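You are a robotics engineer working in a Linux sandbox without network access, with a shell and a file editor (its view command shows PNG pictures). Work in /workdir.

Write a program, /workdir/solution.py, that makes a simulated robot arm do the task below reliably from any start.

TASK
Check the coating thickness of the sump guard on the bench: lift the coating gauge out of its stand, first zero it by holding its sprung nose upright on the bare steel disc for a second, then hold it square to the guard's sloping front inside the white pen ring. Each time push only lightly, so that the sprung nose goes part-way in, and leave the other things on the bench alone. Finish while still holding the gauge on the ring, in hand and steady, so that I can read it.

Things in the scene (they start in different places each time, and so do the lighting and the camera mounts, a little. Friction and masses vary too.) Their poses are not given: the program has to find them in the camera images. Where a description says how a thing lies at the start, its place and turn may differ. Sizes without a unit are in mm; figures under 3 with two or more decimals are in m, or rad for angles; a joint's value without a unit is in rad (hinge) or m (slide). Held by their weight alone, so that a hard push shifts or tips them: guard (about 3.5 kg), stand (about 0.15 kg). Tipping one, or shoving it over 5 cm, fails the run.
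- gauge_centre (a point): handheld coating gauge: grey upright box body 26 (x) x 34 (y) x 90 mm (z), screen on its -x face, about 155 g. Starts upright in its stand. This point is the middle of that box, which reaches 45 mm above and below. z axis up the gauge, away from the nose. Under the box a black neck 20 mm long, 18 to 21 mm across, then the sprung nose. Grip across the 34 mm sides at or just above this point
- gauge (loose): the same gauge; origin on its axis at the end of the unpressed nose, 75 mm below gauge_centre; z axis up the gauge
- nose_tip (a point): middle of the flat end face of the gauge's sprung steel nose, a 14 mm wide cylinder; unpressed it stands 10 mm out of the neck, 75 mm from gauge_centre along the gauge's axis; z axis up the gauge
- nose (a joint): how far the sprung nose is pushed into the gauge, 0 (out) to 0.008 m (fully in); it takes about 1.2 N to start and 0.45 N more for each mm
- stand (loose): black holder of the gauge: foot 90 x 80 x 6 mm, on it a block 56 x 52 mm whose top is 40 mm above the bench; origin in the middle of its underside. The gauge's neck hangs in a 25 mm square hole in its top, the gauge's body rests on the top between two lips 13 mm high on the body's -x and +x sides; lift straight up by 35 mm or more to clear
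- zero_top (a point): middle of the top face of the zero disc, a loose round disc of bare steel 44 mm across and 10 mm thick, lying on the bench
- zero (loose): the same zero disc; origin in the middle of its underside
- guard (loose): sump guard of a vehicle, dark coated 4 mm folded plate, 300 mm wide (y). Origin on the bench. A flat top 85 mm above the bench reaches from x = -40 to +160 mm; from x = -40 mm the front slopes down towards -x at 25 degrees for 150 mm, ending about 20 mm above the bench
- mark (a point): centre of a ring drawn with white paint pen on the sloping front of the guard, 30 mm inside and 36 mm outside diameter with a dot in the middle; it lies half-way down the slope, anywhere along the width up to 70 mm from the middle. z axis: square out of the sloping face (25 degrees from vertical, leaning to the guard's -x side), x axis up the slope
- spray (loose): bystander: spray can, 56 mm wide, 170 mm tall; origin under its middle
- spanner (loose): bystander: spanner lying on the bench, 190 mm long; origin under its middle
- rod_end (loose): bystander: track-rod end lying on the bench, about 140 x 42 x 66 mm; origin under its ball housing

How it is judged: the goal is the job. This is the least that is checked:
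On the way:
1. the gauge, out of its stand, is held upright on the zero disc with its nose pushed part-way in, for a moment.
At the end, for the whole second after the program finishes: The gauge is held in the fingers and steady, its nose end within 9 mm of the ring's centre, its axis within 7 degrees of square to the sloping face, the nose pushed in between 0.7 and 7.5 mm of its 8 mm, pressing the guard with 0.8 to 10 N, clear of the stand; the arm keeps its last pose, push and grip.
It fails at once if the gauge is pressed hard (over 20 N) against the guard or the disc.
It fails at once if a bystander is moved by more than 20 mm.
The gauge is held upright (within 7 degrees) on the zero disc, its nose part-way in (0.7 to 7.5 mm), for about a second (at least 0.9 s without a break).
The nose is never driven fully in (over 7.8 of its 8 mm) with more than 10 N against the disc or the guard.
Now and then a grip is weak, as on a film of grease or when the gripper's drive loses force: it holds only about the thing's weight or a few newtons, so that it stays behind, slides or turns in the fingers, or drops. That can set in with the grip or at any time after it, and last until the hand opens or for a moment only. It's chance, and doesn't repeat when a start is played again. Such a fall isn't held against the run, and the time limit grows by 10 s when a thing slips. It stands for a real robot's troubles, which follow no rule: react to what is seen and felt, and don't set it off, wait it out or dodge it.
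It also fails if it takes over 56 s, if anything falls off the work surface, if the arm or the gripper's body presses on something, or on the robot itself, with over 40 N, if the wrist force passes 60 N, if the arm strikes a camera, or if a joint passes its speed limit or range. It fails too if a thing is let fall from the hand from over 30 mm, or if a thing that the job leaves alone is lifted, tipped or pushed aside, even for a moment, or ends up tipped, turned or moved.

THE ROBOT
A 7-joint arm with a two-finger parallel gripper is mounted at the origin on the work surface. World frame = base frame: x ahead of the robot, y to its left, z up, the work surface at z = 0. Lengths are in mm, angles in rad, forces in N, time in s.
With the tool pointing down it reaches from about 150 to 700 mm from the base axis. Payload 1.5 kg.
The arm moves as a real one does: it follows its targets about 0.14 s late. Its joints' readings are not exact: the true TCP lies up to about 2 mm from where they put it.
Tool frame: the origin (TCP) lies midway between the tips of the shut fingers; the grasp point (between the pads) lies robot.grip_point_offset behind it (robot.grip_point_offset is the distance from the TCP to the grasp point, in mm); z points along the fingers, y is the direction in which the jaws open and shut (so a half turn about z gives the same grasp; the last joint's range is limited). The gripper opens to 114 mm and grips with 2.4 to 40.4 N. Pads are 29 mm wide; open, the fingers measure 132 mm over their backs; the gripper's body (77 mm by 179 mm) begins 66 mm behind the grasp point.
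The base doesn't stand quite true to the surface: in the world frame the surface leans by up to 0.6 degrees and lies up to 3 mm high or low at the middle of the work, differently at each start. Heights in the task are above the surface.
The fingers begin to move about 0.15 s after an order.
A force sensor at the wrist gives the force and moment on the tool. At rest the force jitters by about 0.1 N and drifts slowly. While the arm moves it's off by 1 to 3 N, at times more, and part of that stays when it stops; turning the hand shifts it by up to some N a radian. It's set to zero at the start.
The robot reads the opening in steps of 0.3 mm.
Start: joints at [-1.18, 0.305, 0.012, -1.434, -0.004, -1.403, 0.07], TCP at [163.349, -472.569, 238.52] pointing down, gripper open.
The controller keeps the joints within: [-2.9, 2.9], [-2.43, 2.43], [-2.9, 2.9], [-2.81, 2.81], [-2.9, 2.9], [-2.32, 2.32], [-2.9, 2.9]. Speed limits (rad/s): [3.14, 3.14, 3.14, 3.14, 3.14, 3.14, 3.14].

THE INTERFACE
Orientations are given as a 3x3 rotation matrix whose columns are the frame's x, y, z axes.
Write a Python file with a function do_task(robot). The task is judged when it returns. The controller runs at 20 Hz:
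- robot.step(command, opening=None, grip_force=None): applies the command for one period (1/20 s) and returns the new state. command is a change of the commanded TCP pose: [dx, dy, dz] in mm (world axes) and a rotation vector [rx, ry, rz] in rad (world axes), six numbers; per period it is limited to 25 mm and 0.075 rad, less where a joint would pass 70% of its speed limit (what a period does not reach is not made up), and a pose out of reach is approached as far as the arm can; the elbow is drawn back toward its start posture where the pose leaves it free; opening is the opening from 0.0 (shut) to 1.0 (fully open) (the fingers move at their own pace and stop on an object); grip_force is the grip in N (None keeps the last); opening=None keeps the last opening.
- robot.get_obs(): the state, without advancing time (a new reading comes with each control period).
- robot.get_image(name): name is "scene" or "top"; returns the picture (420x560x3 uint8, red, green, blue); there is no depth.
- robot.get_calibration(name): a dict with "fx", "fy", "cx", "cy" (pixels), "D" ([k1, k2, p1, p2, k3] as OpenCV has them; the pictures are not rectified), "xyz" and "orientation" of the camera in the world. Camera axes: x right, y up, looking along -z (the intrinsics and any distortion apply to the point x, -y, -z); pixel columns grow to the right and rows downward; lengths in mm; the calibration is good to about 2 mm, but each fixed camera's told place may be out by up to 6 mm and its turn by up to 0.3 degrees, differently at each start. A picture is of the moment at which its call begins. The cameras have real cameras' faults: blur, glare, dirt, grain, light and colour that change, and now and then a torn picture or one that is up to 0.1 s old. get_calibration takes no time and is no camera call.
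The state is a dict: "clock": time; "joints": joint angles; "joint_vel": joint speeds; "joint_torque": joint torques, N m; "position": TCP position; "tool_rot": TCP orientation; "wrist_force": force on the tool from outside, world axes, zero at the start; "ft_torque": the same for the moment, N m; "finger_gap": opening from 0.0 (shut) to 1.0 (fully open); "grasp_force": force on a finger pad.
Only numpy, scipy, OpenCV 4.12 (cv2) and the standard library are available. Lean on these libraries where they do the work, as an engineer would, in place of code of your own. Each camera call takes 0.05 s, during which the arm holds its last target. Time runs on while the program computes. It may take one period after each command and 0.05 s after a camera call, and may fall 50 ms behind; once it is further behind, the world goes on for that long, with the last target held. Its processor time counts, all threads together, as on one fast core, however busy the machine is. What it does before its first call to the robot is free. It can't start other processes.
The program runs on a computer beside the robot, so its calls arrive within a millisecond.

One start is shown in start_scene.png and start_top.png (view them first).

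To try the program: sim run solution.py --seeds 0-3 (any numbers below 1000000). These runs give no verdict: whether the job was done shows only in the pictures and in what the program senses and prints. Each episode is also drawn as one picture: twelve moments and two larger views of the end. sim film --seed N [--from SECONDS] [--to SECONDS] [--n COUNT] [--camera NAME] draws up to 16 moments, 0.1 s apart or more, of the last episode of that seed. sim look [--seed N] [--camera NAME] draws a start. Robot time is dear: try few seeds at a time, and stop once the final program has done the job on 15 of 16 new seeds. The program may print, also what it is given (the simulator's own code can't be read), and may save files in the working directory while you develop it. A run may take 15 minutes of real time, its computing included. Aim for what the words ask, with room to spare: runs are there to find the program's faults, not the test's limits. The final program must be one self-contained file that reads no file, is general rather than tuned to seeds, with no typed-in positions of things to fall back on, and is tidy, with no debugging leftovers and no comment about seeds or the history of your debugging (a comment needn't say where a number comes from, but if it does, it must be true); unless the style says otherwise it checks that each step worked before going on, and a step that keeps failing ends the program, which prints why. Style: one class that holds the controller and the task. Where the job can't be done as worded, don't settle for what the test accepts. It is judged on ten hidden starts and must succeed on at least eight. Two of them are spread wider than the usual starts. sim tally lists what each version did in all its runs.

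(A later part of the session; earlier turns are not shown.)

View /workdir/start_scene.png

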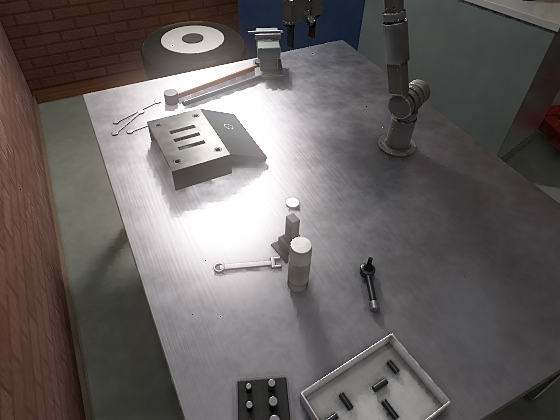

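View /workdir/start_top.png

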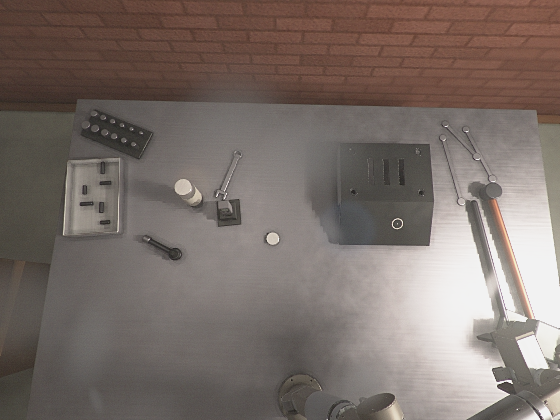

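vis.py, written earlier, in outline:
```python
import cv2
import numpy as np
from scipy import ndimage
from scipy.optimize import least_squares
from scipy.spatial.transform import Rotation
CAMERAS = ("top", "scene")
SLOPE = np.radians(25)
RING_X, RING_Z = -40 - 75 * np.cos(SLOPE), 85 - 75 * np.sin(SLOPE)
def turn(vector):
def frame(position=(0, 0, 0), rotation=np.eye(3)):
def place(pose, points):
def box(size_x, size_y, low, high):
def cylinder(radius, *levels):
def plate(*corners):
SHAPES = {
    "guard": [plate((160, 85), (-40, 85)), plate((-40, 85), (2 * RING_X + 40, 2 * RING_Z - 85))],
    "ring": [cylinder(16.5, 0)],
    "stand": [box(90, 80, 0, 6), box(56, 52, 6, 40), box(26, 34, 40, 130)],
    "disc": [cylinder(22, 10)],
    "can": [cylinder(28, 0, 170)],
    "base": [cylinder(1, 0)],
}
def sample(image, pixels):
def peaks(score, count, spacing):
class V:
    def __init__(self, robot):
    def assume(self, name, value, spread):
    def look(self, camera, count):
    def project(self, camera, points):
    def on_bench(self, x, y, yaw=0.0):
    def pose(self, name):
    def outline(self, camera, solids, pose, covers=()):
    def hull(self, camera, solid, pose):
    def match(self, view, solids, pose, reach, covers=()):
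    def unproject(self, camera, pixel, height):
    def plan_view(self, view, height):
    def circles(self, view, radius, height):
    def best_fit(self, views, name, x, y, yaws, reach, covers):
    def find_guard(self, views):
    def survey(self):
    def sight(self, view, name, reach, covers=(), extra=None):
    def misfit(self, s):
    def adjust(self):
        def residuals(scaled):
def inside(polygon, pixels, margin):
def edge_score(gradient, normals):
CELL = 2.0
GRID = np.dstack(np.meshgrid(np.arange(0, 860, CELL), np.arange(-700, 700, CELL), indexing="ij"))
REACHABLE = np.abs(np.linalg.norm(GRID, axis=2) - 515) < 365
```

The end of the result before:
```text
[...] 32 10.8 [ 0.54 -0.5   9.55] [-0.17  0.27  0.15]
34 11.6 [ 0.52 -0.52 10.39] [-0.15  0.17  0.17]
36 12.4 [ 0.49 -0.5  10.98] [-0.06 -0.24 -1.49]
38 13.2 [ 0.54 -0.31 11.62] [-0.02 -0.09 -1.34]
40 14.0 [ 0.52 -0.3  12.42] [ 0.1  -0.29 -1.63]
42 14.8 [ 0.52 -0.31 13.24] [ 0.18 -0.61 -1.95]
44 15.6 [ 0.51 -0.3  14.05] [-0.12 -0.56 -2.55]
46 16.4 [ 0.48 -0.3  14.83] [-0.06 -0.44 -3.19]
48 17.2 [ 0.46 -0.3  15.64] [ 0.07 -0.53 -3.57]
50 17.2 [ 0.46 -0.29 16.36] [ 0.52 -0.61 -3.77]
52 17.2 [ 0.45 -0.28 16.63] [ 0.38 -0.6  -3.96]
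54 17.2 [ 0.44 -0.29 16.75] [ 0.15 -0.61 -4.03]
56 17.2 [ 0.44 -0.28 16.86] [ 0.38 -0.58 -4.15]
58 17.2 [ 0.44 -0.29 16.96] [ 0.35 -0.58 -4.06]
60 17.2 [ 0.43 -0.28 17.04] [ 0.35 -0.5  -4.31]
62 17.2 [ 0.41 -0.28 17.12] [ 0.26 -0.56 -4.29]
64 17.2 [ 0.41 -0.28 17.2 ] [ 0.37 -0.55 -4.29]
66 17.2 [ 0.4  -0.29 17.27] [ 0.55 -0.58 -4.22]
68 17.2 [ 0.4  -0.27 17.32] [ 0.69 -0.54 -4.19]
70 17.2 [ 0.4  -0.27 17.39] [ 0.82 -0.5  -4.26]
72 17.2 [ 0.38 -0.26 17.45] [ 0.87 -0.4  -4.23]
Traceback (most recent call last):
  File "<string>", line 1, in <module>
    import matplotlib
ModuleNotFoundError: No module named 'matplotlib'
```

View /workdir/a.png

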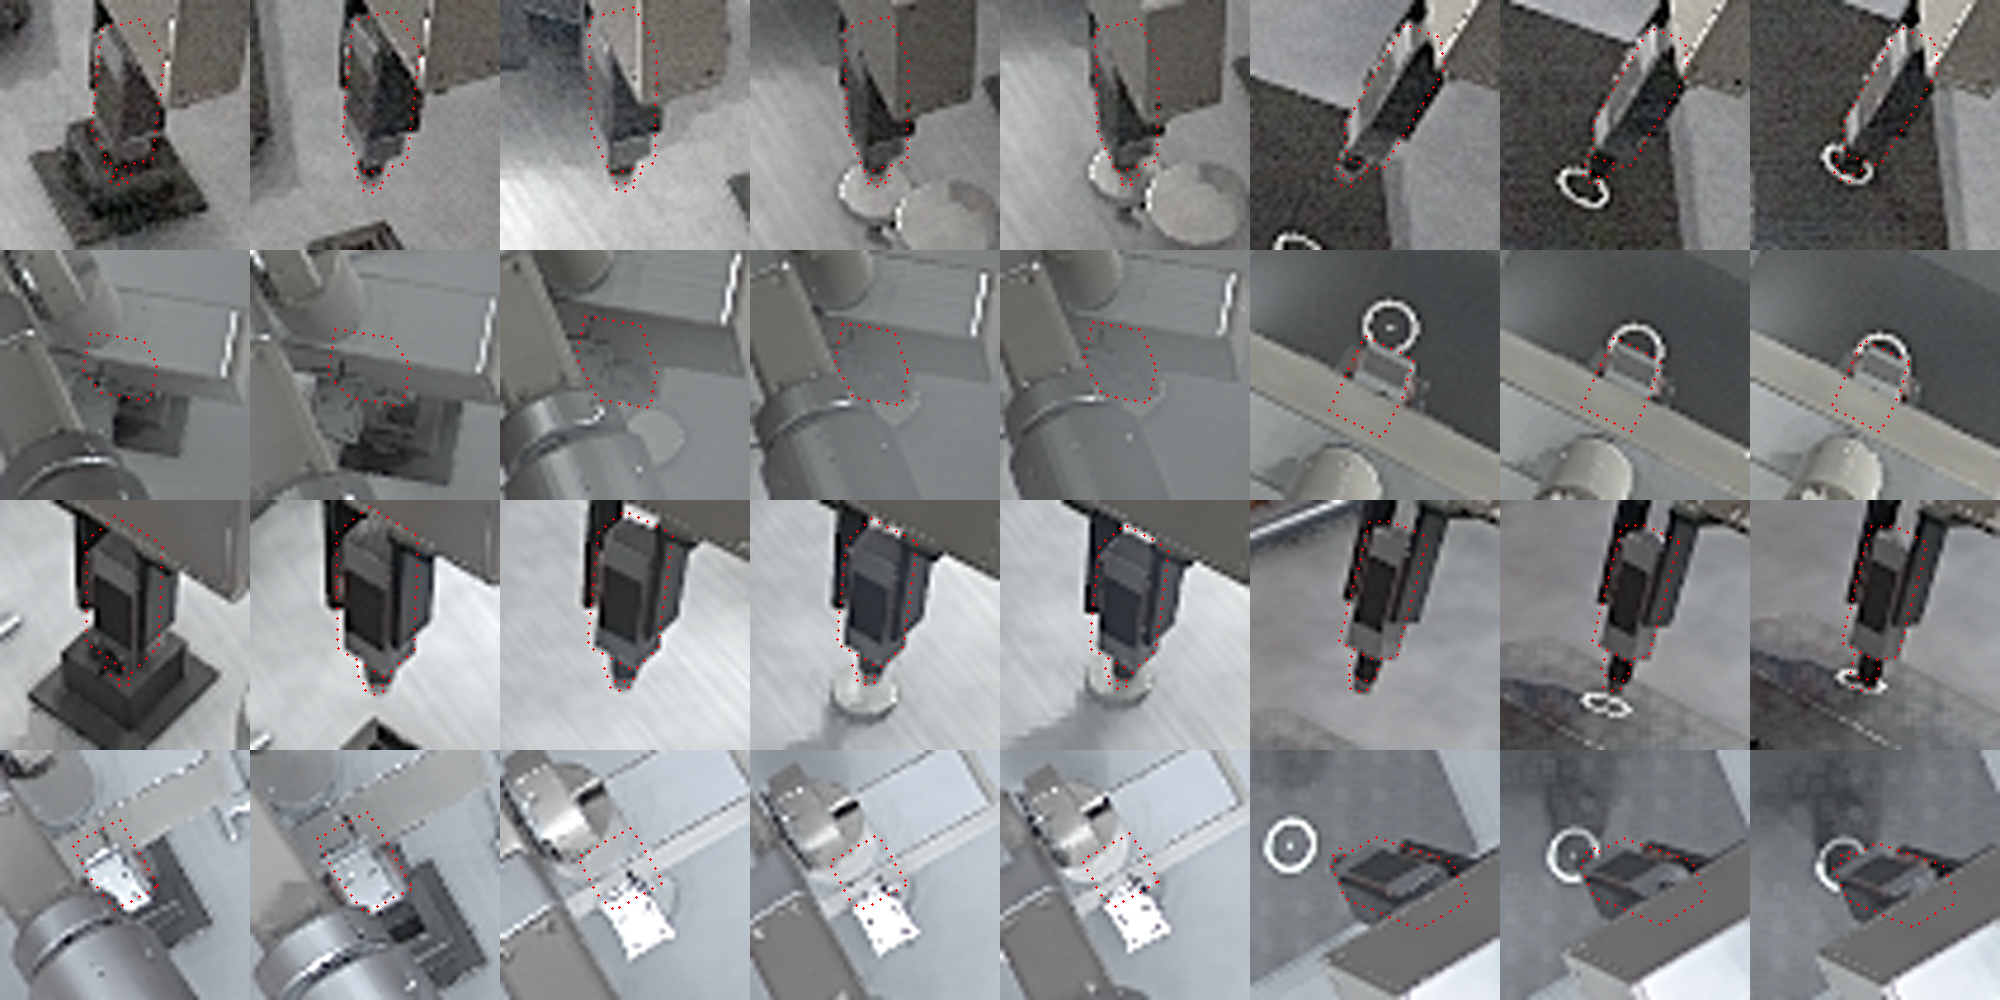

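```bash
cd /workdir; cat > p2.py <<'E'
import pickle,glob,numpy as np,cv2
from vis import *
np.set_printoptions(precision=2,suppress=True,linewidth=200)
for f in sorted(glob.glob('logs/e*')):
    d=pickle.load(open(f,'rb')); c=np.array([163.349, -472.569, 238.52]); L=d['L']
    print(L[0][2]['position']-c)
    for i,(t,cmd,o) in enumerate(L):
        c=c+cmd[:3]
        if i==len(L)-1 or (L[i+1][1].any() and not cmd.any()) or L[i+1][0]!=t: print(t,o['position']-c,o['joints'])
E
python3 p2.py
```

```text
[ 3.51  0.65 -0.22]
over [-0.02 -0.57  0.03] [ 0.2   0.39  0.4  -1.38 -0.15 -1.4   0.75]
over [-0.09 -0.19 -0.04] [ 0.24  0.4   0.35 -1.37 -0.13 -1.4   0.73]
down [-0.3   0.07 -0.01] [ 0.35  0.53  0.18 -1.57 -0.1  -1.06  0.7 ]
down [-0.81 -0.36 -0.58] [ 0.37  0.53  0.15 -1.56 -0.08 -1.06  0.69]
grip [0.06 0.31 0.01] [ 0.4   0.53  0.1  -1.55 -0.06 -1.06  0.66]
lift [-0.15 -0.04 -0.17] [ 0.42  0.45  0.08 -1.4  -0.03 -1.29  0.64]
lift [-0.01  0.    0.5 ] [ 0.42  0.45  0.07 -1.4  -0.03 -1.29  0.64]
todisc [ 0.22 -1.01  1.37] [ 0.32  0.78  0.14 -0.83 -0.1  -1.53  0.58]
todisc [-0.2   0.64  0.11] [ 0.33  0.79  0.14 -0.83 -0.1  -1.53  0.57]
downdisc [ 0.55 -0.67  0.44] [ 0.33  0.82  0.12 -1.   -0.08 -1.33  0.57]
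downdisc [ 0.09 -0.    0.19] [ 0.33  0.82  0.12 -1.   -0.08 -1.33  0.57]
pressdisc [ 0.03 -0.11 -0.04] [ 0.33  0.82  0.11 -1.   -0.08 -1.33  0.57]
pressdisc [-0.    0.01  0.01] [ 0.33  0.84  0.11 -1.02 -0.08 -1.29  0.57]
up [-0.25  0.03 -0.83] [ 0.33  0.78  0.13 -0.83 -0.09 -1.53  0.57]
up [-0.03 -0.03 -0.05] [ 0.33  0.78  0.13 -0.83 -0.09 -1.53  0.57]
toring [0.52 2.88 0.9 ] [ 0.44  0.05 -0.23 -2.05 -0.37 -0.72  0.88]
toring [-0.01  0.27 -0.05] [ 0.42  0.05 -0.22 -2.05 -0.37 -0.72  0.89]
downring [ 0.11 -0.32  0.77] [ 0.37  0.17 -0.22 -2.09 -0.38 -0.55  0.89]
downring [0.05 0.35 0.08] [ 0.37  0.18 -0.22 -2.09 -0.38 -0.55  0.89]
pressring [ 0.01 -0.27  0.05] [ 0.37  0.18 -0.22 -2.09 -0.38 -0.55  0.89]
pressring [ 0.05 -0.1   0.  ] [ 0.37  0.23 -0.25 -2.09 -0.38 -0.49  0.88]
[ 1.24  1.42 -2.02]
over [-0.44  0.    0.47] [ 0.27  0.75  0.42 -0.78 -0.29 -1.64  0.16]
over [ 0.34  0.01 -0.09] [ 0.29  0.77  0.37 -0.76 -0.25 -1.64  0.15]
down [-0.15  0.1   0.16] [ 0.33  0.82  0.22 -1.03 -0.16 -1.3   0.13]
down [-1.25 -0.39 -1.09] [ 0.34  0.83  0.2  -1.03 -0.15 -1.3   0.12]
grip [ 0.38 -0.9   0.06] [ 0.36  0.83  0.16 -1.02 -0.12 -1.3   0.11]
lift [-0.08  0.24 -0.02] [ 0.37  0.78  0.17 -0.83 -0.11 -1.53  0.09]
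lift [-0.02  0.1   0.59] [ 0.37  0.78  0.16 -0.83 -0.11 -1.53  0.09]
todisc [0.79 0.36 0.73] [ 0.43  0.3   0.03 -1.62 -0.01 -1.22  0.06]
todisc [0.05 0.01 0.03] [ 0.44  0.3   0.02 -1.62 -0.01 -1.22  0.06]
downdisc [0.2  0.09 0.55] [ 0.45  0.4  -0.   -1.75  0.   -0.99  0.06]
downdisc [0.06 0.03 0.05] [ 0.46  0.4  -0.   -1.75  0.   -0.99  0.05]
pressdisc [-0.13 -0.06 -0.1 ] [ 0.46  0.4  -0.01 -1.75  0.   -0.99  0.05]
pressdisc [ 0.11 -0.01 -0.04] [ 0.47  0.42 -0.02 -1.77  0.01 -0.95  0.05]
up [-0.39  0.   -0.67] [ 0.47  0.31 -0.02 -1.62  0.01 -1.22  0.05]
up [-0.04 -0.07 -0.06] [ 0.47  0.31 -0.02 -1.61  0.01 -1.22  0.05]
toring [-1.6   0.08  0.29] [-0.49  0.33 -0.12 -1.64  0.49 -0.99 -1.24]
toring [ 0.58 -0.18 -0.05] [-0.51  0.33 -0.09 -1.64  0.48 -0.98 -1.22]
downring [1.02 1.87 0.6 ] [-0.52  0.39 -0.02 -1.69  0.49 -0.85 -1.23]
downring [-0.99 -2.26 -0.15] [-0.54  0.39 -0.01 -1.69  0.48 -0.84 -1.22]
pressring [-0.02  0.25 -0.98] [-0.54  0.39  0.01 -1.7   0.47 -0.84 -1.22]
pressring [ 0.15 -0.22 -0.47] [-0.58  0.41  0.08 -1.72  0.45 -0.79 -1.2 ]
```

```bash
cd /workdir; cat > solution.py <<'E'
"""Lift a coating gauge out of its stand, zero it on the steel disc, hold it on the guard's pen ring.

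Outline models of the things are fitted to both cameras. The same least-squares fit estimates the
cameras' errors, the bench plane and the gauge's pose in the hand, and it is repeated after every
further look or touch. The nose's travel is read from its spring's force curve.
Lengths are in mm, angles in rad, forces in N; poses are 4x4 matrices.
"""
import cv2
import numpy as np
from scipy import ndimage
from scipy.optimize import least_squares

cv2.setNumThreads(1)

CAMERAS = ("top", "scene")
PERIOD = 0.05
START_TCP = (163.349, -472.569, 238.52)
FULL_OPENING = 114.0
GRIP_FORCE = 40.0
TRIES = 4

SLOPE = np.radians(25)
RING_X, RING_Z = -40 - 75 * np.cos(SLOPE), 85 - 75 * np.sin(SLOPE)
GAUGE_CENTRE = 75.0  # above the end of the nose
NOSE_IN_STAND = 10.0  # height of the end of the nose while the gauge is in its stand
CARRY_HEIGHT = 125.0  # of the nose; clears everything but the spray can
CAN_RADIUS, CAN_HEIGHT = 28.0, 170.0
PRELOAD, SPRING_RATE = 1.2, 0.45
PRESS_DEPTH = 4.0

# The bench is searched on a grid that covers the arm's reach.
CELL = 2.0
GRID = np.dstack(np.meshgrid(np.arange(0, 860, CELL), np.arange(-700, 700, CELL), indexing="ij"))
IN_REACH = np.abs(np.linalg.norm(GRID, axis=2) - 470) < 320


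def turn(vector):
    return cv2.Rodrigues(np.asarray(vector, float))[0]


def turn_between(start, end):
    return cv2.Rodrigues(end[:3, :3] @ start[:3, :3].T)[0].ravel()


def frame(position=(0, 0, 0), rotation=(0, 0, 0)):
    pose = np.eye(4)
    pose[:3, :3], pose[:3, 3] = turn(rotation), position
    return pose


def place(pose, points):
    return np.asarray(points, float) @ pose[:3, :3].T + pose[:3, 3]


def box(size_x, size_y, low, high):
    return np.array([(x * size_x / 2, y * size_y / 2, z) for x in (-1, 1) for y in (-1, 1) for z in (low, high)])


def cylinder(radius, *levels):
    angles = np.linspace(0, 2 * np.pi, 32, endpoint=False)
    return np.array([(radius * np.cos(a), radius * np.sin(a), z) for a in angles for z in levels])


def plate(*profile):
    return np.array([(x, y, z) for x, z in profile for y in (-150, 150)])


# Each shape is a list of convex solids; seen from above, later ones hide earlier ones.
SHAPES = {
    "guard": [plate((160, 85), (-40, 85)), plate((-40, 85), (2 * RING_X + 40, 2 * RING_Z - 85))],
    "ring": [cylinder(16.5, 0)],
    "stand": [box(90, 80, 0, 6), box(56, 52, 6, 40), box(26, 34, 40, 130)],
    "disc": [cylinder(22, 0)],
    "can": [cylinder(CAN_RADIUS, 0, CAN_HEIGHT)],
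    "gauge": [cylinder(7, 0, 10), cylinder(9.5, 10, 30), box(26, 34, 30, 120)],
}


def sample(image, pixels):
    pixels = np.asarray(pixels, np.float32)
    values = cv2.remap(image, pixels.reshape(-1, pixels.shape[-2], 2), None, cv2.INTER_LINEAR,
                       borderMode=cv2.BORDER_REPLICATE)
    return values.reshape(pixels.shape[:-1] + image.shape[2:])


def peaks(score, count):
    rows, cols = np.nonzero(score == cv2.dilate(score, np.ones((19, 19))))
    order = np.argsort(-score[rows, cols])[:count]
    return list(zip(rows[order], cols[order]))


def band(inner, outer):
    """Kernel that averages over an annulus on the search grid."""
    radius = np.hypot(*np.mgrid[-40:41, -40:41]) * CELL
    mask = (radius >= inner) & (radius <= outer)
    return np.float32(mask / mask.sum())


def square_grid(reach, step):
    ticks = np.arange(-reach, reach + step / 2, step)
    return np.dstack(np.meshgrid(ticks, ticks)).reshape(-1, 2)


def inside(polygon, pixels, margin=1.0):
    """Which pixels lie in a convex polygon grown by the margin."""
    sides = np.roll(polygon, -1, axis=0) - polygon
    normals = sides[:, ::-1] * (1, -1) / np.hypot(*sides.T)[:, None]
    return (pixels @ normals.T - (polygon * normals).sum(1) < margin).all(-1)


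def edge_score(gradient, normals):
    """Near 1 on an edge with the given normal, 0 on average on plain ground or texture."""
    gx, gy, nx, ny = gradient[..., 0], gradient[..., 1], normals[..., 0], normals[..., 1]
    return np.tanh(np.abs(gx * nx + gy * ny) / 0.05) - np.tanh(np.abs(gx * ny - gy * nx) / 0.05)


def nose_depth(travel, force):
    """Fit the spring's force curve to an approach: (how far the nose is in, force with the nose free)."""
    travel, force = np.asarray(travel), np.asarray(force)
    depth = travel - np.append(travel[6:], np.inf)[:, None]
    rest = force - np.where(depth >= 0, PRELOAD + SPRING_RATE * np.maximum(depth, 0), 0)
    best = rest.var(1).argmin()
    return max(depth[best, -1], 0.0), rest[best].mean()


class CoatingCheck:
    def __init__(self, robot):
        self.robot = robot
        self.calibration = {camera: robot.get_calibration(camera) for camera in CAMERAS}
        self.target = self.tool()
        self.target[:3, 3] = START_TCP
        self.grasp_point = frame((0, 0, -robot.grip_point_offset))
        self.width = None  # of the gauge between the pads; None while the hand is empty
        self.holds = []  # gauge poses in the tool frame, one for each grip or slip
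        self.estimate, self.prior = {}, {}
        self.sightings, self.contacts = {}, []
        self.looks = 0
        for camera in CAMERAS:
            self.assume(camera, np.zeros(6), [3] * 3 + [0.0025] * 3)
        self.assume("bench", np.zeros(3), [1.8, 0.005, 0.005])

    def say(self, text):
        print(f"{self.robot.get_obs()['clock']:5.1f} s  {text}")

    # ---- the estimate of the scene

    def assume(self, name, value, spread):
        self.estimate[name] = np.array(value, float)
        self.prior[name] = (np.array(value, float), np.array(spread, float))

    def on_bench(self, x, y, yaw=0.0):
        height, slope_x, slope_y = self.estimate["bench"]
        origin = (x, y, height + slope_x * (x - 450) + slope_y * y)
        return frame(origin, (slope_y, -slope_x, 0)) @ frame(rotation=(0, 0, yaw))

    def pose(self, name):
        if name == "ring":
            return self.pose("guard") @ frame((RING_X, self.estimate["guard"][3], RING_Z), (0, -SLOPE, 0))
        if name == "disc":
            return self.on_bench(*self.estimate[name]) @ frame((0, 0, 10))
        return self.on_bench(*self.estimate[name][:3])

    def slid(self, hold, x, y, z, pitch):
        """A hold after the gauge has slid, and turned about the middle of the pads."""
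        return self.grasp_point @ frame((x, y, z), (0, pitch, 0)) @ np.linalg.inv(self.grasp_point) @ hold

    def hold(self, index=None):
        index = len(self.holds) - 1 if index is None else index
        return self.slid(self.holds[index], *self.estimate["hold", index])

    def new_hold(self, hold, spread):
        self.assume(("hold", len(self.holds)), np.zeros(4), spread)
        self.holds.append(hold)

    def add_contact(self, name, tool, height, weight):
        """Note that, with the tool at this pose, the free nose's end was at this height on a thing's axis."""
        self.contacts.append((name, tool, len(self.holds) - 1, (0, 0, height), np.array(weight)))

    def adjust(self):
        """Fit all estimates to all sightings and contacts so far."""
        names = list(self.estimate)
        centre, spread = (np.concatenate([self.prior[name][i] for name in names]) for i in (0, 1))
        cuts = np.cumsum([len(self.estimate[name]) for name in names])[:-1]

        def residuals(scaled):
            self.estimate.update(zip(names, np.split(centre + scaled * spread, cuts)))
            parts = [scaled]
            for camera, pose_of, points, pixels, normals, weight in self.sightings.values():
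                miss = ((self.project(camera, place(pose_of(), points)) - pixels) * normals).sum(1)
                parts.append(weight * miss / (1 + (miss / 0.6) ** 2) ** 0.25)
            for name, tool, index, point, weight in self.contacts:
                miss = weight * ((np.linalg.inv(self.pose(name)) @ tool @ self.hold(index))[:3, 3] - point)
                parts.append(miss / (1 + (miss / 3) ** 2) ** 0.25)
            return np.concatenate(parts)

        start = (np.concatenate([self.estimate[name] for name in names]) - centre) / spread
        residuals(least_squares(residuals, start, ftol=1e-3, max_nfev=8).x)

    # ---- cameras

    def look(self, camera, count):
        """The median of several pictures, which drops torn or stale ones, and its gradients."""
        pictures = [cv2.cvtColor(self.robot.get_image(camera), cv2.COLOR_RGB2GRAY) for _ in range(count)]
        grey = cv2.GaussianBlur(np.median(pictures, axis=0).astype(np.float32), (0, 0), 0.6)
        log = np.log(grey + 20)
        gradient = np.dstack([cv2.Scharr(log, -1, 1, 0), cv2.Scharr(log, -1, 0, 1)]) / 32
        self.looks += 1
        return dict(camera=camera, number=self.looks, log=log, gradient=gradient,
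                    spline=ndimage.spline_filter(grey, mode="nearest"))

    def camera_pose(self, camera):
        told, error = self.calibration[camera], self.estimate[camera]
        return told["xyz"] + error[:3], turn(error[3:]) @ told["orientation"]

    def project(self, camera, points):
        lens, (eye, axes) = self.calibration[camera], self.camera_pose(camera)
        local = (points - eye) @ axes
        return local[..., :2] / local[..., 2:] * (-lens["fx"], lens["fy"]) + (lens["cx"], lens["cy"])

    def unproject(self, camera, pixel, height):
        lens, (eye, axes) = self.calibration[camera], self.camera_pose(camera)
        ray = axes @ ((pixel[0] - lens["cx"]) / lens["fx"], (lens["cy"] - pixel[1]) / lens["fy"], -1)
        return eye + ray * (height - eye[2]) / ray[2]

    def plan_view(self, view, height):
        """The picture resampled on the search grid at a given height."""
        return sample(view["log"], self.project(view["camera"], np.dstack([GRID, np.full(GRID.shape[:2], height)])))

    def hull(self, camera, solid, pose):
        """The corners of a solid's silhouette, in its own frame and in the picture."""
        pixels = self.project(camera, place(pose, solid))
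        order = cv2.convexHull(pixels.astype(np.float32), returnPoints=False).ravel()
        return solid[order], pixels[order]

    def outline(self, camera, name, pose, covers=()):
        """Visible points of a shape's outline: in its own frame, in the picture, and their normals there."""
        hulls = [self.hull(camera, solid, pose) for solid in SHAPES[name]]
        parts = []
        for i, (corners, pixels) in enumerate(hulls):
            edges, sides = (np.roll(ring, -1, axis=0) - ring for ring in (corners, pixels))
            lengths = np.hypot(*sides.T)
            run = np.r_[0, np.cumsum(lengths)]
            marks = np.arange(0.5, run[-1], max(1.0, run[-1] / 80))
            side = np.searchsorted(run, marks) - 1
            points = corners[side] + edges[side] * ((marks - run[side]) / lengths[side])[:, None]
            normals = sides[side, ::-1] * (1, -1) / lengths[side, None]
            spots = self.project(camera, place(pose, points))
            seen = np.ones(len(points), bool)
            for cover in [later for _, later in hulls[i + 1:]] + list(covers):
                seen &= ~inside(cover, spots)
            parts.append((points[seen], spots[seen], normals[seen]))
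        return [np.vstack(column) for column in zip(*parts)]

    def match(self, view, name, pose, reach, covers=(), step=1.0):
        """Best score of a shape's outline within some pixels of where it should be, and that shift."""
        _, pixels, normals = self.outline(view["camera"], name, pose, covers)
        if len(pixels) < 8:
            return 0.0, np.zeros(2)
        shifts = square_grid(reach, step)
        if name == "ring":
            scores = sample(view["log"], pixels + shifts[:, None]).mean(1)
        else:
            scores = edge_score(sample(view["gradient"], pixels + shifts[:, None]), normals).mean(1)
        return scores.max(), shifts[scores.argmax()]

    def sight(self, view, name, pose_of, reach, covers):
        """Measure a shape's outline to a fraction of a pixel and keep it for the fit."""
        points, pixels, normals = self.outline(view["camera"], name, pose_of(), covers)
        if len(points) < 8:
            return
        pixels = pixels + self.match(view, name, pose_of(), reach, covers, 0.5)[1]
        steps = np.linspace(-1.5, 1.5, 31)
        scan = pixels[:, None] + steps[:, None] * normals[:, None]
        grey = ndimage.map_coordinates(view["spline"], [scan[..., 1], scan[..., 0]], prefilter=False, mode="nearest")
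        if name == "ring":
            strength = (grey - grey.min(1, keepdims=True)) / 2
        else:
            strength = np.abs(np.gradient(grey, steps, axis=1))
        best = strength.argmax(1)
        weight = np.tanh(10 * strength.max(1) / (grey.mean(1) + 20)) * (best > 0) * (best < len(steps) - 1)
        # Errors along one outline are correlated, so a long one counts no more than 24 points.
        weight *= min(1, np.sqrt(24 / len(points))) * (1.2 if name == "guard" else 2.0)
        found = scan[np.arange(len(scan)), best]
        self.sightings[view["number"], name] = (view["camera"], pose_of, points, found, normals, weight)

    # ---- finding the things on the bench

    def circle_scores(self, view, radius, height):
        plan = self.plan_view(view, height)
        gradient = np.dstack([cv2.Scharr(plan, -1, 0, 1), cv2.Scharr(plan, -1, 1, 0)]) / 21
        score = np.zeros_like(plan)
        for angle in np.linspace(0, np.pi, 12, endpoint=False):
            normal = np.float32([np.cos(angle), np.sin(angle)])
            edge = edge_score(gradient, normal)
            for row, col in (normal * radius / CELL, -normal * radius / CELL):
                score += cv2.warpAffine(edge, np.float32([[1, 0, col], [0, 1, row]]), plan.shape[::-1]) / 24
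        return score

    def best_placing(self, views, name, x, y, yaws, reach, covers):
        """The best (score over both cameras, x, y, yaw) of a thing standing near (x, y)."""
        placings = []
        for yaw in yaws:
            pose = self.on_bench(x, y, yaw)
            score, shift = self.match(views["top"], name, pose, reach, covers["top"])
            spot = self.unproject("top", self.project("top", pose[:3, 3]) + shift, pose[2, 3])[:2]
            score += self.match(views["scene"], name, self.on_bench(*spot, yaw), 3, covers["scene"])[0]
            placings.append((score, *spot, yaw))
        return max(placings)

    def find_guard(self, view):
        """Find thin bright rings, then the guard's outline around one of them."""
        plan = self.plan_view(view, RING_Z)
        ridge = np.tanh((cv2.GaussianBlur(plan, (0, 0), 0.8) - cv2.GaussianBlur(plan, (0, 0), 2.5)) / 0.04)
        ringness = cv2.filter2D(ridge, -1, band(14, 18) - (band(5, 11) + band(21, 26)) / 2)
        offsets = np.arange(-80, 81, 3.0)
        points = self.outline("top", "guard", np.eye(4))[0][::2]
        along = np.where(np.abs(points[:, 1:2]) > 149.9, np.diff(points, axis=0, append=points[:1]), (0, 1, 0))
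        about_ring = points - np.array([(RING_X, offset, 0) for offset in offsets])[:, None]
        placings = []
        for cell in peaks(ringness * IN_REACH, 3):
            for yaw in np.radians(np.arange(-180, 180, 2)):
                pose = self.on_bench(*GRID[cell], yaw)
                pixels = self.project("top", place(pose, about_ring))
                normals = (self.project("top", place(pose, about_ring[0] + along)) - pixels[0])[:, ::-1] * (1, -1)
                normals /= np.linalg.norm(normals, axis=1, keepdims=True)
                scores = edge_score(sample(view["gradient"], pixels), normals).mean(1)
                offset = offsets[scores.argmax()]
                origin = place(pose, (-RING_X, -offset, 0))
                placings.append((scores.max() + ringness[cell] / 2, *origin[:2], yaw, offset))
        return max(placings)

    def find_can(self, views, free):
        cells = peaks(self.circle_scores(views["top"], CAN_RADIUS, CAN_HEIGHT) * free, 6)
        uncovered = dict.fromkeys(CAMERAS, ())
        return max(self.best_placing(views, "can", *GRID[cell], [0], 1, uncovered) for cell in cells)[:3]

    def find_stand(self, views, free):
        darkness = cv2.filter2D(self.plan_view(views["top"], 6), -1, band(62, 75) - band(20, 40))
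        _, x, y, yaw = max(self.best_placing(views, "stand", *GRID[cell], np.radians(np.arange(-90, 90, 6)), 5,
                                             self.can_covers()) for cell in peaks(darkness * free, 4))
        # The foot is nearly square, so compare the two ways round at a finer step.
        yaws = [yaw + quarter + fine for quarter in (0, np.pi / 2) for fine in np.radians(np.arange(-4, 5, 2))]
        return self.best_placing(views, "stand", x, y, yaws, 2, self.can_covers())

    def find_disc(self, view, free):
        brightness = cv2.filter2D(self.plan_view(view, 10), -1, band(0, 16) - band(28, 40))
        free = free & (brightness > -0.1) & (np.linalg.norm(GRID - self.estimate["stand"][:2], axis=2) > 55)
        free &= ~inside(self.can_covers()["top"][0], self.project("top", np.dstack([GRID, 0 * GRID[..., 0]])), 0)
        scores = self.circle_scores(view, 22, 10) * free
        cell = peaks(scores, 1)[0]
        return (scores[cell], *GRID[cell])

    def can_covers(self):
        return {camera: [self.hull(camera, SHAPES["can"][0], self.pose("can"))[1]] for camera in CAMERAS}

    def free_bench(self):
        local = (GRID - self.estimate["guard"][:2]) @ self.pose("guard")[:2, :2]
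        return IN_REACH & ((np.abs(local[..., 0] + 8) > 180) | (np.abs(local[..., 1]) > 162))

    def accept(self, name, placing, least_score):
        score, *values = placing
        self.assume(name, values, [50, 50, 1, 50][:len(values)])
        if score < least_score:
            self.say(f"cannot make out the {name} (score {score:.2f})")
        return score >= least_score

    def survey(self):
        for _ in range(TRIES):
            views = {camera: self.look(camera, 5) for camera in CAMERAS}
            if (self.accept("guard", self.find_guard(views["top"]), 0.9)
                    and self.accept("can", self.find_can(views, self.free_bench()), 0.45)
                    and self.accept("stand", self.find_stand(views, self.free_bench()), 0.45)
                    and self.accept("disc", self.find_disc(views["top"], self.free_bench()), 0.33)):
                break
        else:
            raise RuntimeError("the things on the bench were not all found")
        for reach in (3, 0.5):
            for camera, covers in self.can_covers().items():
                for name in ("guard", "ring", "stand", "disc"):
                    self.sight(views[camera], name, lambda name=name: self.pose(name), reach, covers)
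            self.adjust()

    # ---- watching the gauge in the hand

    def hand_covers(self, camera, tool):
        """Silhouettes of the gripper's body and of the fingers that can hide the gauge."""
        side = place(np.linalg.inv(tool), self.camera_pose(camera)[0])[1]
        behind = self.robot.grip_point_offset + 66
        finger = box(29, 10, -behind, 0) + (0, np.sign(side) * (self.width / 2 + 5), 0)
        solids = (finger, box(77, 179, -behind - 90, -behind))
        return [self.hull(camera, solid, tool)[1] for solid in solids] + self.can_covers()[camera]

    def inspect(self, cameras):
        """Look at the held gauge and refine the estimate. False if it has moved in the fingers."""
        views = [self.look(camera, 3) for camera in cameras]
        tool, hold = self.tool(), self.hold()
        covers = {camera: self.hand_covers(camera, tool) for camera in cameras}
        unmoved = np.mean([self.match(view, "gauge", tool @ hold, 1.5, covers[view["camera"]], 0.5)[0]
                           for view in views])
        score, moved = self.search_hold(views, tool, hold, covers)
        nose_shift = np.linalg.norm((moved - hold)[:3, 3])
        slipped = score > unmoved + 0.08 and nose_shift > 4
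        self.say(f"DBG unmoved {unmoved:.2f} moved {score:.2f} shift {nose_shift:.1f} {np.degrees(turn_between(hold, moved)[1]):.0f}")
        if slipped:
            self.say(f"the gauge has slipped by {nose_shift:.0f} mm at its nose")
            self.new_hold(moved, (3, 0.5, 3, 0.05))
        index = len(self.holds) - 1
        for reach in (1.5, 0.5):
            for view in views:
                self.sight(view, "gauge", lambda: tool @ self.hold(index), reach, covers[view["camera"]])
            self.adjust()
        return not slipped

    def search_hold(self, views, tool, hold, covers):
        """The hold that fits the pictures best among all slides along the gauge and turns between the pads."""
        slides = np.array([(x, 0, z) for x in np.arange(-4, 5, 2.0) for z in np.arange(-48, 25, 2.0)])
        best = (-1.0, hold)
        for pitch in np.radians(np.arange(-48, 49, 2)):
            turned = self.slid(hold, 0, 0, 0, pitch)
            scores = np.zeros(len(slides))
            for view in views:
                camera = view["camera"]
                points, _, normals = self.outline(camera, "gauge", tool @ turned)
                pixels = self.project(camera, place(tool @ turned, points + slides[:, None]))
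                seen = ~np.any([inside(cover, pixels) for cover in covers[camera]], axis=0)
                edges = edge_score(sample(view["gradient"], pixels), normals)
                scores += (edges * seen).sum(1) / np.maximum(seen.sum(1), 30) / len(views)
            if scores.max() > best[0]:
                best = (scores.max(), turned @ frame(slides[scores.argmax()]))
        return best

    # ---- moving

    def tool(self):
        state = self.robot.get_obs()
        pose = frame(state["position"])
        pose[:3, :3] = state["tool_rot"]
        return pose

    def gap(self):
        return self.robot.get_obs()["finger_gap"] * FULL_OPENING

    def holding(self):
        return self.width is not None and abs(self.gap() - self.width) < 3

    def step(self, shift=(0, 0, 0), rotation=(0, 0, 0), **gripper):
        self.target[:3, 3] += shift
        self.target[:3, :3] = turn(rotation) @ self.target[:3, :3]
        return self.robot.step(np.r_[shift, rotation], **gripper)["wrist_force"]

    def wait(self, seconds, **gripper):
        """Hold still and return the mean wrist force over the second half of the time."""
        forces = [self.step(**gripper) for _ in range(round(seconds / PERIOD))]
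        return np.mean(forces[len(forces) // 2:], axis=0)

    def glide(self, goal, speed):
        shift, rotation = goal[:3, 3] - self.target[:3, 3], turn_between(self.target, goal)
        seconds = max(1.5 * np.linalg.norm(shift) / speed, 1.5 * np.linalg.norm(rotation), 0.3)
        phase = np.linspace(0, 1, int(seconds / PERIOD) + 2)
        start_force = self.robot.get_obs()["wrist_force"]
        for share in np.diff(phase * phase * (3 - 2 * phase)):
            if np.linalg.norm(self.step(shift * share, rotation * share) - start_force) > 18:
                self.step(self.tool()[:3, 3] - self.target[:3, 3])
                raise RuntimeError("the hand ran into something")

    def move(self, goal, speed=350.0):
        """Go to a pose, come to rest, and check that the arm is there."""
        for _ in range(TRIES):
            self.glide(goal, speed)
            for seconds in (0.3, 0.5):
                self.wait(seconds)
                tool = self.tool()
                if np.linalg.norm((tool - goal)[:3, 3]) < 4 and np.linalg.norm(turn_between(tool, goal)) < 0.02:
                    return
            self.target = tool
        raise RuntimeError("the arm cannot reach its goal")

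    def rise(self, height, speed=200.0):
        """Go straight up until the tool, and the gauge if it is held, are at least this high."""
        lowest = min(self.target[2, 3], (self.target @ self.hold())[2, 3] if self.holding() else np.inf)
        if lowest < height - 5:
            self.glide(frame((0, 0, height - lowest)) @ self.target, speed)

    def travel(self, goal):
        """Cross the bench to a pose, over the spray can if that is near the way."""
        self.rise(CARRY_HEIGHT)
        way = np.linspace(self.target[:2, 3], goal[:2, 3], 50)
        if np.linalg.norm(way - self.estimate["can"], axis=1).min() < CAN_RADIUS + 50:
            self.rise(CAN_HEIGHT + 35)
            self.glide(frame((0, 0, max(self.target[2, 3] - goal[2, 3], 0))) @ goal, 350.0)
        self.move(goal)

    def can_clearance(self, tool):
        """Least distance from the spray can to the gripper's body."""
        behind = self.robot.grip_point_offset + 66
        rims = place(self.pose("can"), cylinder(CAN_RADIUS, *np.linspace(50, CAN_HEIGHT, 7)))
        local = place(np.linalg.inv(tool), rims) + (0, 0, behind + 100)
        return np.linalg.norm(np.maximum(np.abs(local) - (38.5, 89.5, 100), 0), axis=1).min()

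    def awkwardness(self, tool):
        """How far a tool pose is from pointing down with the last joint mid-range, or too near the can."""
        natural = frame(rotation=(0, 0, np.arctan2(tool[1, 3], tool[0, 3]))) @ frame(rotation=(np.pi, 0, 0))
        return np.linalg.norm(turn_between(natural, tool)) + 0.1 * max(25 - self.can_clearance(tool), 0)

    # ---- the job

    def close_hand(self):
        """Grip, and return whether the pads rest on two opposite sides of the gauge."""
        for _ in range(40):
            self.step(opening=0.0, grip_force=GRIP_FORCE)
            if self.gap() < 20 or self.robot.get_obs()["grasp_force"] > 0.5 * GRIP_FORCE:
                break
        self.wait(0.3)
        self.width = min((26, 34), key=lambda width: abs(width - self.gap()))
        return self.holding()

    def open_hand(self):
        self.width = None
        self.wait(0.6, opening=72 / FULL_OPENING)

    def take_from_stand(self):
        """Grip the gauge, check by its weight that it comes along, and lift it clear."""
        seat = self.pose("stand") @ frame((0, 0, NOSE_IN_STAND))
        grips = []
        for yaw in (0, np.pi):
            for above_centre in (0, 12, 27):
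                hold = self.grasp_point @ frame((0, 0, GAUGE_CENTRE + above_centre), (np.pi, 0, 0))
                tool = seat @ frame(rotation=(0, 0, yaw)) @ np.linalg.inv(hold)
                grips.append((self.awkwardness(tool) + 0.02 * above_centre, tool, hold))
        _, tool, hold = min(grips, key=lambda grip: grip[0])
        self.step(opening=72 / FULL_OPENING)
        self.travel(frame((0, 0, 90)) @ tool)
        self.move(tool, 180.0)
        if not self.close_hand() or self.width != 34:
            self.say(f"the fingers closed to {self.gap():.0f} mm, not on the gauge's 34 mm")
            return False
        self.new_hold(hold, (4, 0.5, 3, 0.015))
        self.add_contact("stand", self.tool(), NOSE_IN_STAND, (1.0, 0, 1.0))
        resting = self.wait(0.3)[2]
        self.glide(frame((0, 0, 10)) @ tool, 40.0)
        weight = resting - self.wait(0.5)[2]
        self.say(f"gripped the gauge; it weighs {weight:.1f} N")
        if weight < 0.8:
            return False
        self.rise(CARRY_HEIGHT)
        return self.holding()

    def tool_over(self, name, yaw, height):
        """The tool pose that holds the gauge square to the disc or the ring, its nose at a height above it."""
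        return self.pose(name) @ frame((0, 0, height), (0, 0, yaw)) @ np.linalg.inv(self.hold())

    def press(self, name, yaw, height):
        """Lower the nose from a height until it is half-way in. Returns the axial force with the nose free."""
        axis = self.pose(name)[:3, 2]
        surface = self.tool_over(name, yaw, 0)[:3, 3] @ axis
        self.glide(self.tool_over(name, yaw, height), 50.0)
        self.wait(0.3)
        travel, force = [], []
        while self.holding() and self.target[:3, 3] @ axis > surface - 14:
            force.append(self.step(-0.4 * axis) @ axis)
            travel.append(surface - self.tool()[:3, 3] @ axis)
            depth, free = nose_depth(travel[-36:], force[-36:])
            load = np.mean(force[-3:]) - free
            if depth >= PRESS_DEPTH - 1 and load > 1.7:
                touch = frame(depth * axis) @ self.tool()
                self.glide(frame(((touch - self.target)[:3, 3] @ axis - PRESS_DEPTH) * axis) @ self.target, 20.0)
                self.say(f"touched the {name} {travel[-1] - depth:+.1f} mm beyond where it was expected")
                self.add_contact(name, touch, 0, (0, 0, 1.2))
                return free
            if force[-1] - force[0] > 6:
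                break
        self.say(f"did not feel the nose spring on the {name}")
        return None

    def keep_pressed(self, name, free, seconds):
        """Trim the push until the nose has stayed part-way in for some time."""
        axis = self.pose(name)[:3, 2]
        loads, steady, trim = [], 0, 0.0
        for _ in range(round((seconds + 2.5) / PERIOD)):
            loads.append(self.step(-trim * axis) @ axis - free)
            load = np.mean(loads[-4:])
            trim = 0.1 * (load < 2.2) - 0.1 * (load > 3.8)
            steady = steady + 1 if 1.8 < load < 4.3 else 0
            if not self.holding():
                break
            if steady * PERIOD >= seconds:
                self.say(f"held on the {name} with {load:.1f} N")
                return True
        self.say(f"the push on the {name} did not settle")
        return False

    def back_off(self, name, distance):
        self.move(frame(distance * self.pose(name)[:3, 2]) @ self.target, 150.0)

    def zero(self):
        yaw = min(np.radians(np.arange(-180, 180, 15)), key=lambda yaw: self.awkwardness(self.tool_over("disc", yaw, 0)))
        self.travel(self.tool_over("disc", yaw, CARRY_HEIGHT - 10))
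        if not self.holding():
            return False
        self.inspect(["scene"])
        self.move(self.tool_over("disc", yaw, 25), 150.0)
        if not self.holding():
            return False
        free = self.press("disc", yaw, 10)
        zeroed = free is not None and self.keep_pressed("disc", free, 1.4)
        before = self.hold()
        self.back_off("disc", CARRY_HEIGHT - 10)
        if not self.holding():
            return False
        self.inspect(["scene"])
        return zeroed and np.linalg.norm(turn_between(before, self.hold())) < np.radians(5)

    def measure(self):
        yaw = min(np.arange(4) * np.pi / 2, key=lambda yaw: self.awkwardness(self.tool_over("ring", yaw, 0)))
        self.travel(self.tool_over("ring", yaw, 80))
        if not self.holding():
            return False
        self.inspect(CAMERAS)
        self.move(self.tool_over("ring", yaw, 25), 120.0)
        if not self.holding():
            return False
        self.inspect(CAMERAS)
        free = self.press("ring", yaw, 10)
        if free is not None and self.keep_pressed("ring", free, 0.8):
            return True
        self.back_off("ring", 80)
        return False

    def run(self):
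        self.survey()
        for _ in range(TRIES):
            if self.take_from_stand():
                break
            self.open_hand()
        else:
            raise RuntimeError("could not lift the gauge")
        for stage in (self.zero, self.measure):
            for _ in range(TRIES):
                if stage():
                    break
                if not self.holding():
                    raise RuntimeError("dropped")
            else:
                raise RuntimeError("stage")
        self.say("done")


def do_task(robot):
    try:
        CoatingCheck(robot).run()
    except RuntimeError as reason:
        print("Stopped:", reason)
E
cat > wrap.txt <<'E'


import pickle, time, traceback
class Rec:
    def __init__(s, r): s.r=r; s.ev=[]; s.grip_point_offset=r.grip_point_offset; s.hook=None
    def get_obs(s): return s.r.get_obs()
    def get_calibration(s,n): return s.r.get_calibration(n)
    def get_image(s,n):
        im=s.r.get_image(n); s.ev.append(('im',n,im,s.r.get_obs())); return im
    def step(s,c,**k):
        if s.hook: k=s.hook(s,k)
        o=s.r.step(c,**k); s.ev.append(('st',np.array(c),k,o)); return o
def do_task(robot):
    np.set_printoptions(precision=2,suppress=True,linewidth=200)
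    r=Rec(robot); c=CoatingCheck(r); r.c=c; r.hook=globals().get('HOOK')
    try: c.run()
    except RuntimeError as e: print('Stopped:',e)
    except Exception: print(traceback.format_exc())
    end={n:[] for n in CAMERAS}; t=robot.get_obs()['clock']; f0=robot.get_obs()['wrist_force']
    for _ in range(5):
        for n in CAMERAS: end[n].append(robot.get_image(n))
    for _ in range(10): robot.step(np.zeros(6))
    name='logs/r%d.pk'%(time.time()*1000%1e9)
    print(name,'after 1 s: dF',robot.get_obs()['wrist_force']-f0,'gap %.1f'%c.gap(),'hold',[v for k,v in c.estimate.items() if k[0]=='hold'][-1:], 'nose in ring',(np.linalg.inv(c.pose('ring'))@c.tool()@c.hold())[:3,3] if c.holds else None)
    pickle.dump(dict(ev=r.ev,end=end,est=c.estimate,holds=c.holds,cal=c.calibration,obs=robot.get_obs()),open(name,'wb'))
E
cat solution.py wrap.txt > dev.py; sim run dev.py --seeds 0-3
```

```text
seed 0: ran (33.47 s, 2.82 s of it while the program computed)
  peaks (forces smoothed over 0.04 s; joint_speed as a share of its limit): {'wrist_N': 2.77, 'joint_speed': 0.44}
  printed:
      8.5 s  gripped the gauge; it weighs 0.1 N
     13.3 s  gripped the gauge; it weighs 3.3 N
     15.3 s  DBG unmoved 0.37 moved 0.40 shift 9.2 2
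     19.6 s  touched the disc -0.8 mm beyond where it was expected
     21.0 s  held on the disc with 3.1 N
     22.7 s  DBG unmoved 0.39 moved 0.42 shift 2.1 -2
     25.1 s  DBG unmoved 0.42 moved 0.19 shift 25.5 -10
     26.9 s  DBG unmoved 0.19 moved 0.20 shift 2.0 0
     30.4 s  touched the ring +2.0 mm beyond where it was expected
     31.2 s  held on the ring with 3.4 N
     31.2 s  done
    logs/r216457867.pk after 1 s: dF [-0.38 -0.31 -0.2 ] gap 33.9 hold [array([ 0.49,  0.31, -1.23, -0.01])] nose in ring [-0.65 -0.63 -6.08]
seed 1: ran (34.23 s, 2.58 s of it while the program computed)
  peaks (forces smoothed over 0.04 s; joint_speed as a share of its limit): {'wrist_N': 2.8, 'joint_speed': 0.41}
  printed:
      8.6 s  gripped the gauge; it weighs 0.7 N
     13.3 s  gripped the gauge; it weighs 3.7 N
     15.6 s  DBG unmoved 0.37 moved 0.39 shift 7.5 -6
     19.8 s  touched the disc -1.2 mm beyond where it was expected
     21.1 s  held on the disc with 3.1 N
     22.9 s  DBG unmoved 0.32 moved 0.37 shift 2.5 -4
     26.3 s  DBG unmoved 0.31 moved 0.28 shift 6.8 4
     28.0 s  DBG unmoved 0.35 moved 0.28 shift 4.8 -2
     31.1 s  touched the ring -0.1 mm beyond where it was expected
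     31.9 s  held on the ring with 3.6 N
     31.9 s  done
    logs/r216460843.pk after 1 s: dF [-1.01 -0.06 -0.57] gap 33.9 hold [array([-0.76,  0.08,  0.46, -0.01])] nose in ring [-1.14 -0.27 -3.8 ]
seed 2: ran (32.27 s, 3.07 s of it while the program computed)
  peaks (forces smoothed over 0.04 s; joint_speed as a share of its limit): {'wrist_N': 14.85, 'joint_speed': 0.23}
  printed:
      7.9 s  gripped the gauge; it weighs 0.4 N
     12.6 s  gripped the gauge; it weighs 3.9 N
     15.4 s  DBG unmoved 0.30 moved 0.44 shift 16.6 -8
     15.4 s  the gauge has slipped by 17 mm at its nose
     18.3 s  did not feel the nose spring on the disc
     20.0 s  DBG unmoved 0.39 moved 0.40 shift 7.2 0
     21.1 s  DBG unmoved 0.38 moved 0.43 shift 10.1 -2
     23.8 s  did not feel the nose spring on the disc
     25.5 s  DBG unmoved 0.35 moved 0.35 shift 11.8 -2
     26.7 s  DBG unmoved 0.37 moved 0.38 shift 4.3 -2
     29.4 s  did not feel the nose spring on the disc
    Stopped: the hand ran into something
    logs/r216455211.pk after 1 s: dF [ 1.09  0.43 -1.71] gap 33.9 hold [array([ 1.05,  0.21, -4.1 ,  0.05])] nose in ring [-177.94  322.3    67.78]
seed 3: ran (29.07 s, 2.37 s of it while the program computed)
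  peaks (forces smoothed over 0.04 s; joint_speed as a share of its limit): {'wrist_N': 2.63, 'joint_speed': 0.35}
  printed:
      8.1 s  gripped the gauge; it weighs 1.3 N
     10.8 s  DBG unmoved 0.42 moved 0.42 shift 2.0 0
     14.6 s  touched the disc -3.2 mm beyond where it was expected
     16.0 s  held on the disc with 3.3 N
     17.8 s  DBG unmoved 0.37 moved 0.41 shift 14.9 -6
     21.1 s  DBG unmoved 0.34 moved 0.22 shift 1.3 -2
     22.9 s  DBG unmoved 0.39 moved 0.24 shift 2.3 -2
     26.0 s  touched the ring -0.7 mm beyond where it was expected
     26.8 s  held on the ring with 3.2 N
     26.8 s  done
    logs/r216448879.pk after 1 s: dF [-0.99 -0.68 -1.19] gap 33.9 hold [array([ 3.04, -0.13,  1.16,  0.  ])] nose in ring [-0.78 -0.94 -3.26]
seed 0 drawn, picture: /workdir/pics/film_34_0.png
seed 1 drawn, picture: /workdir/pics/film_34_1.png
seed 2 drawn, picture: /workdir/pics/film_34_2.png
seed 3 drawn, picture: /workdir/pics/film_34_3.png
4 run
```

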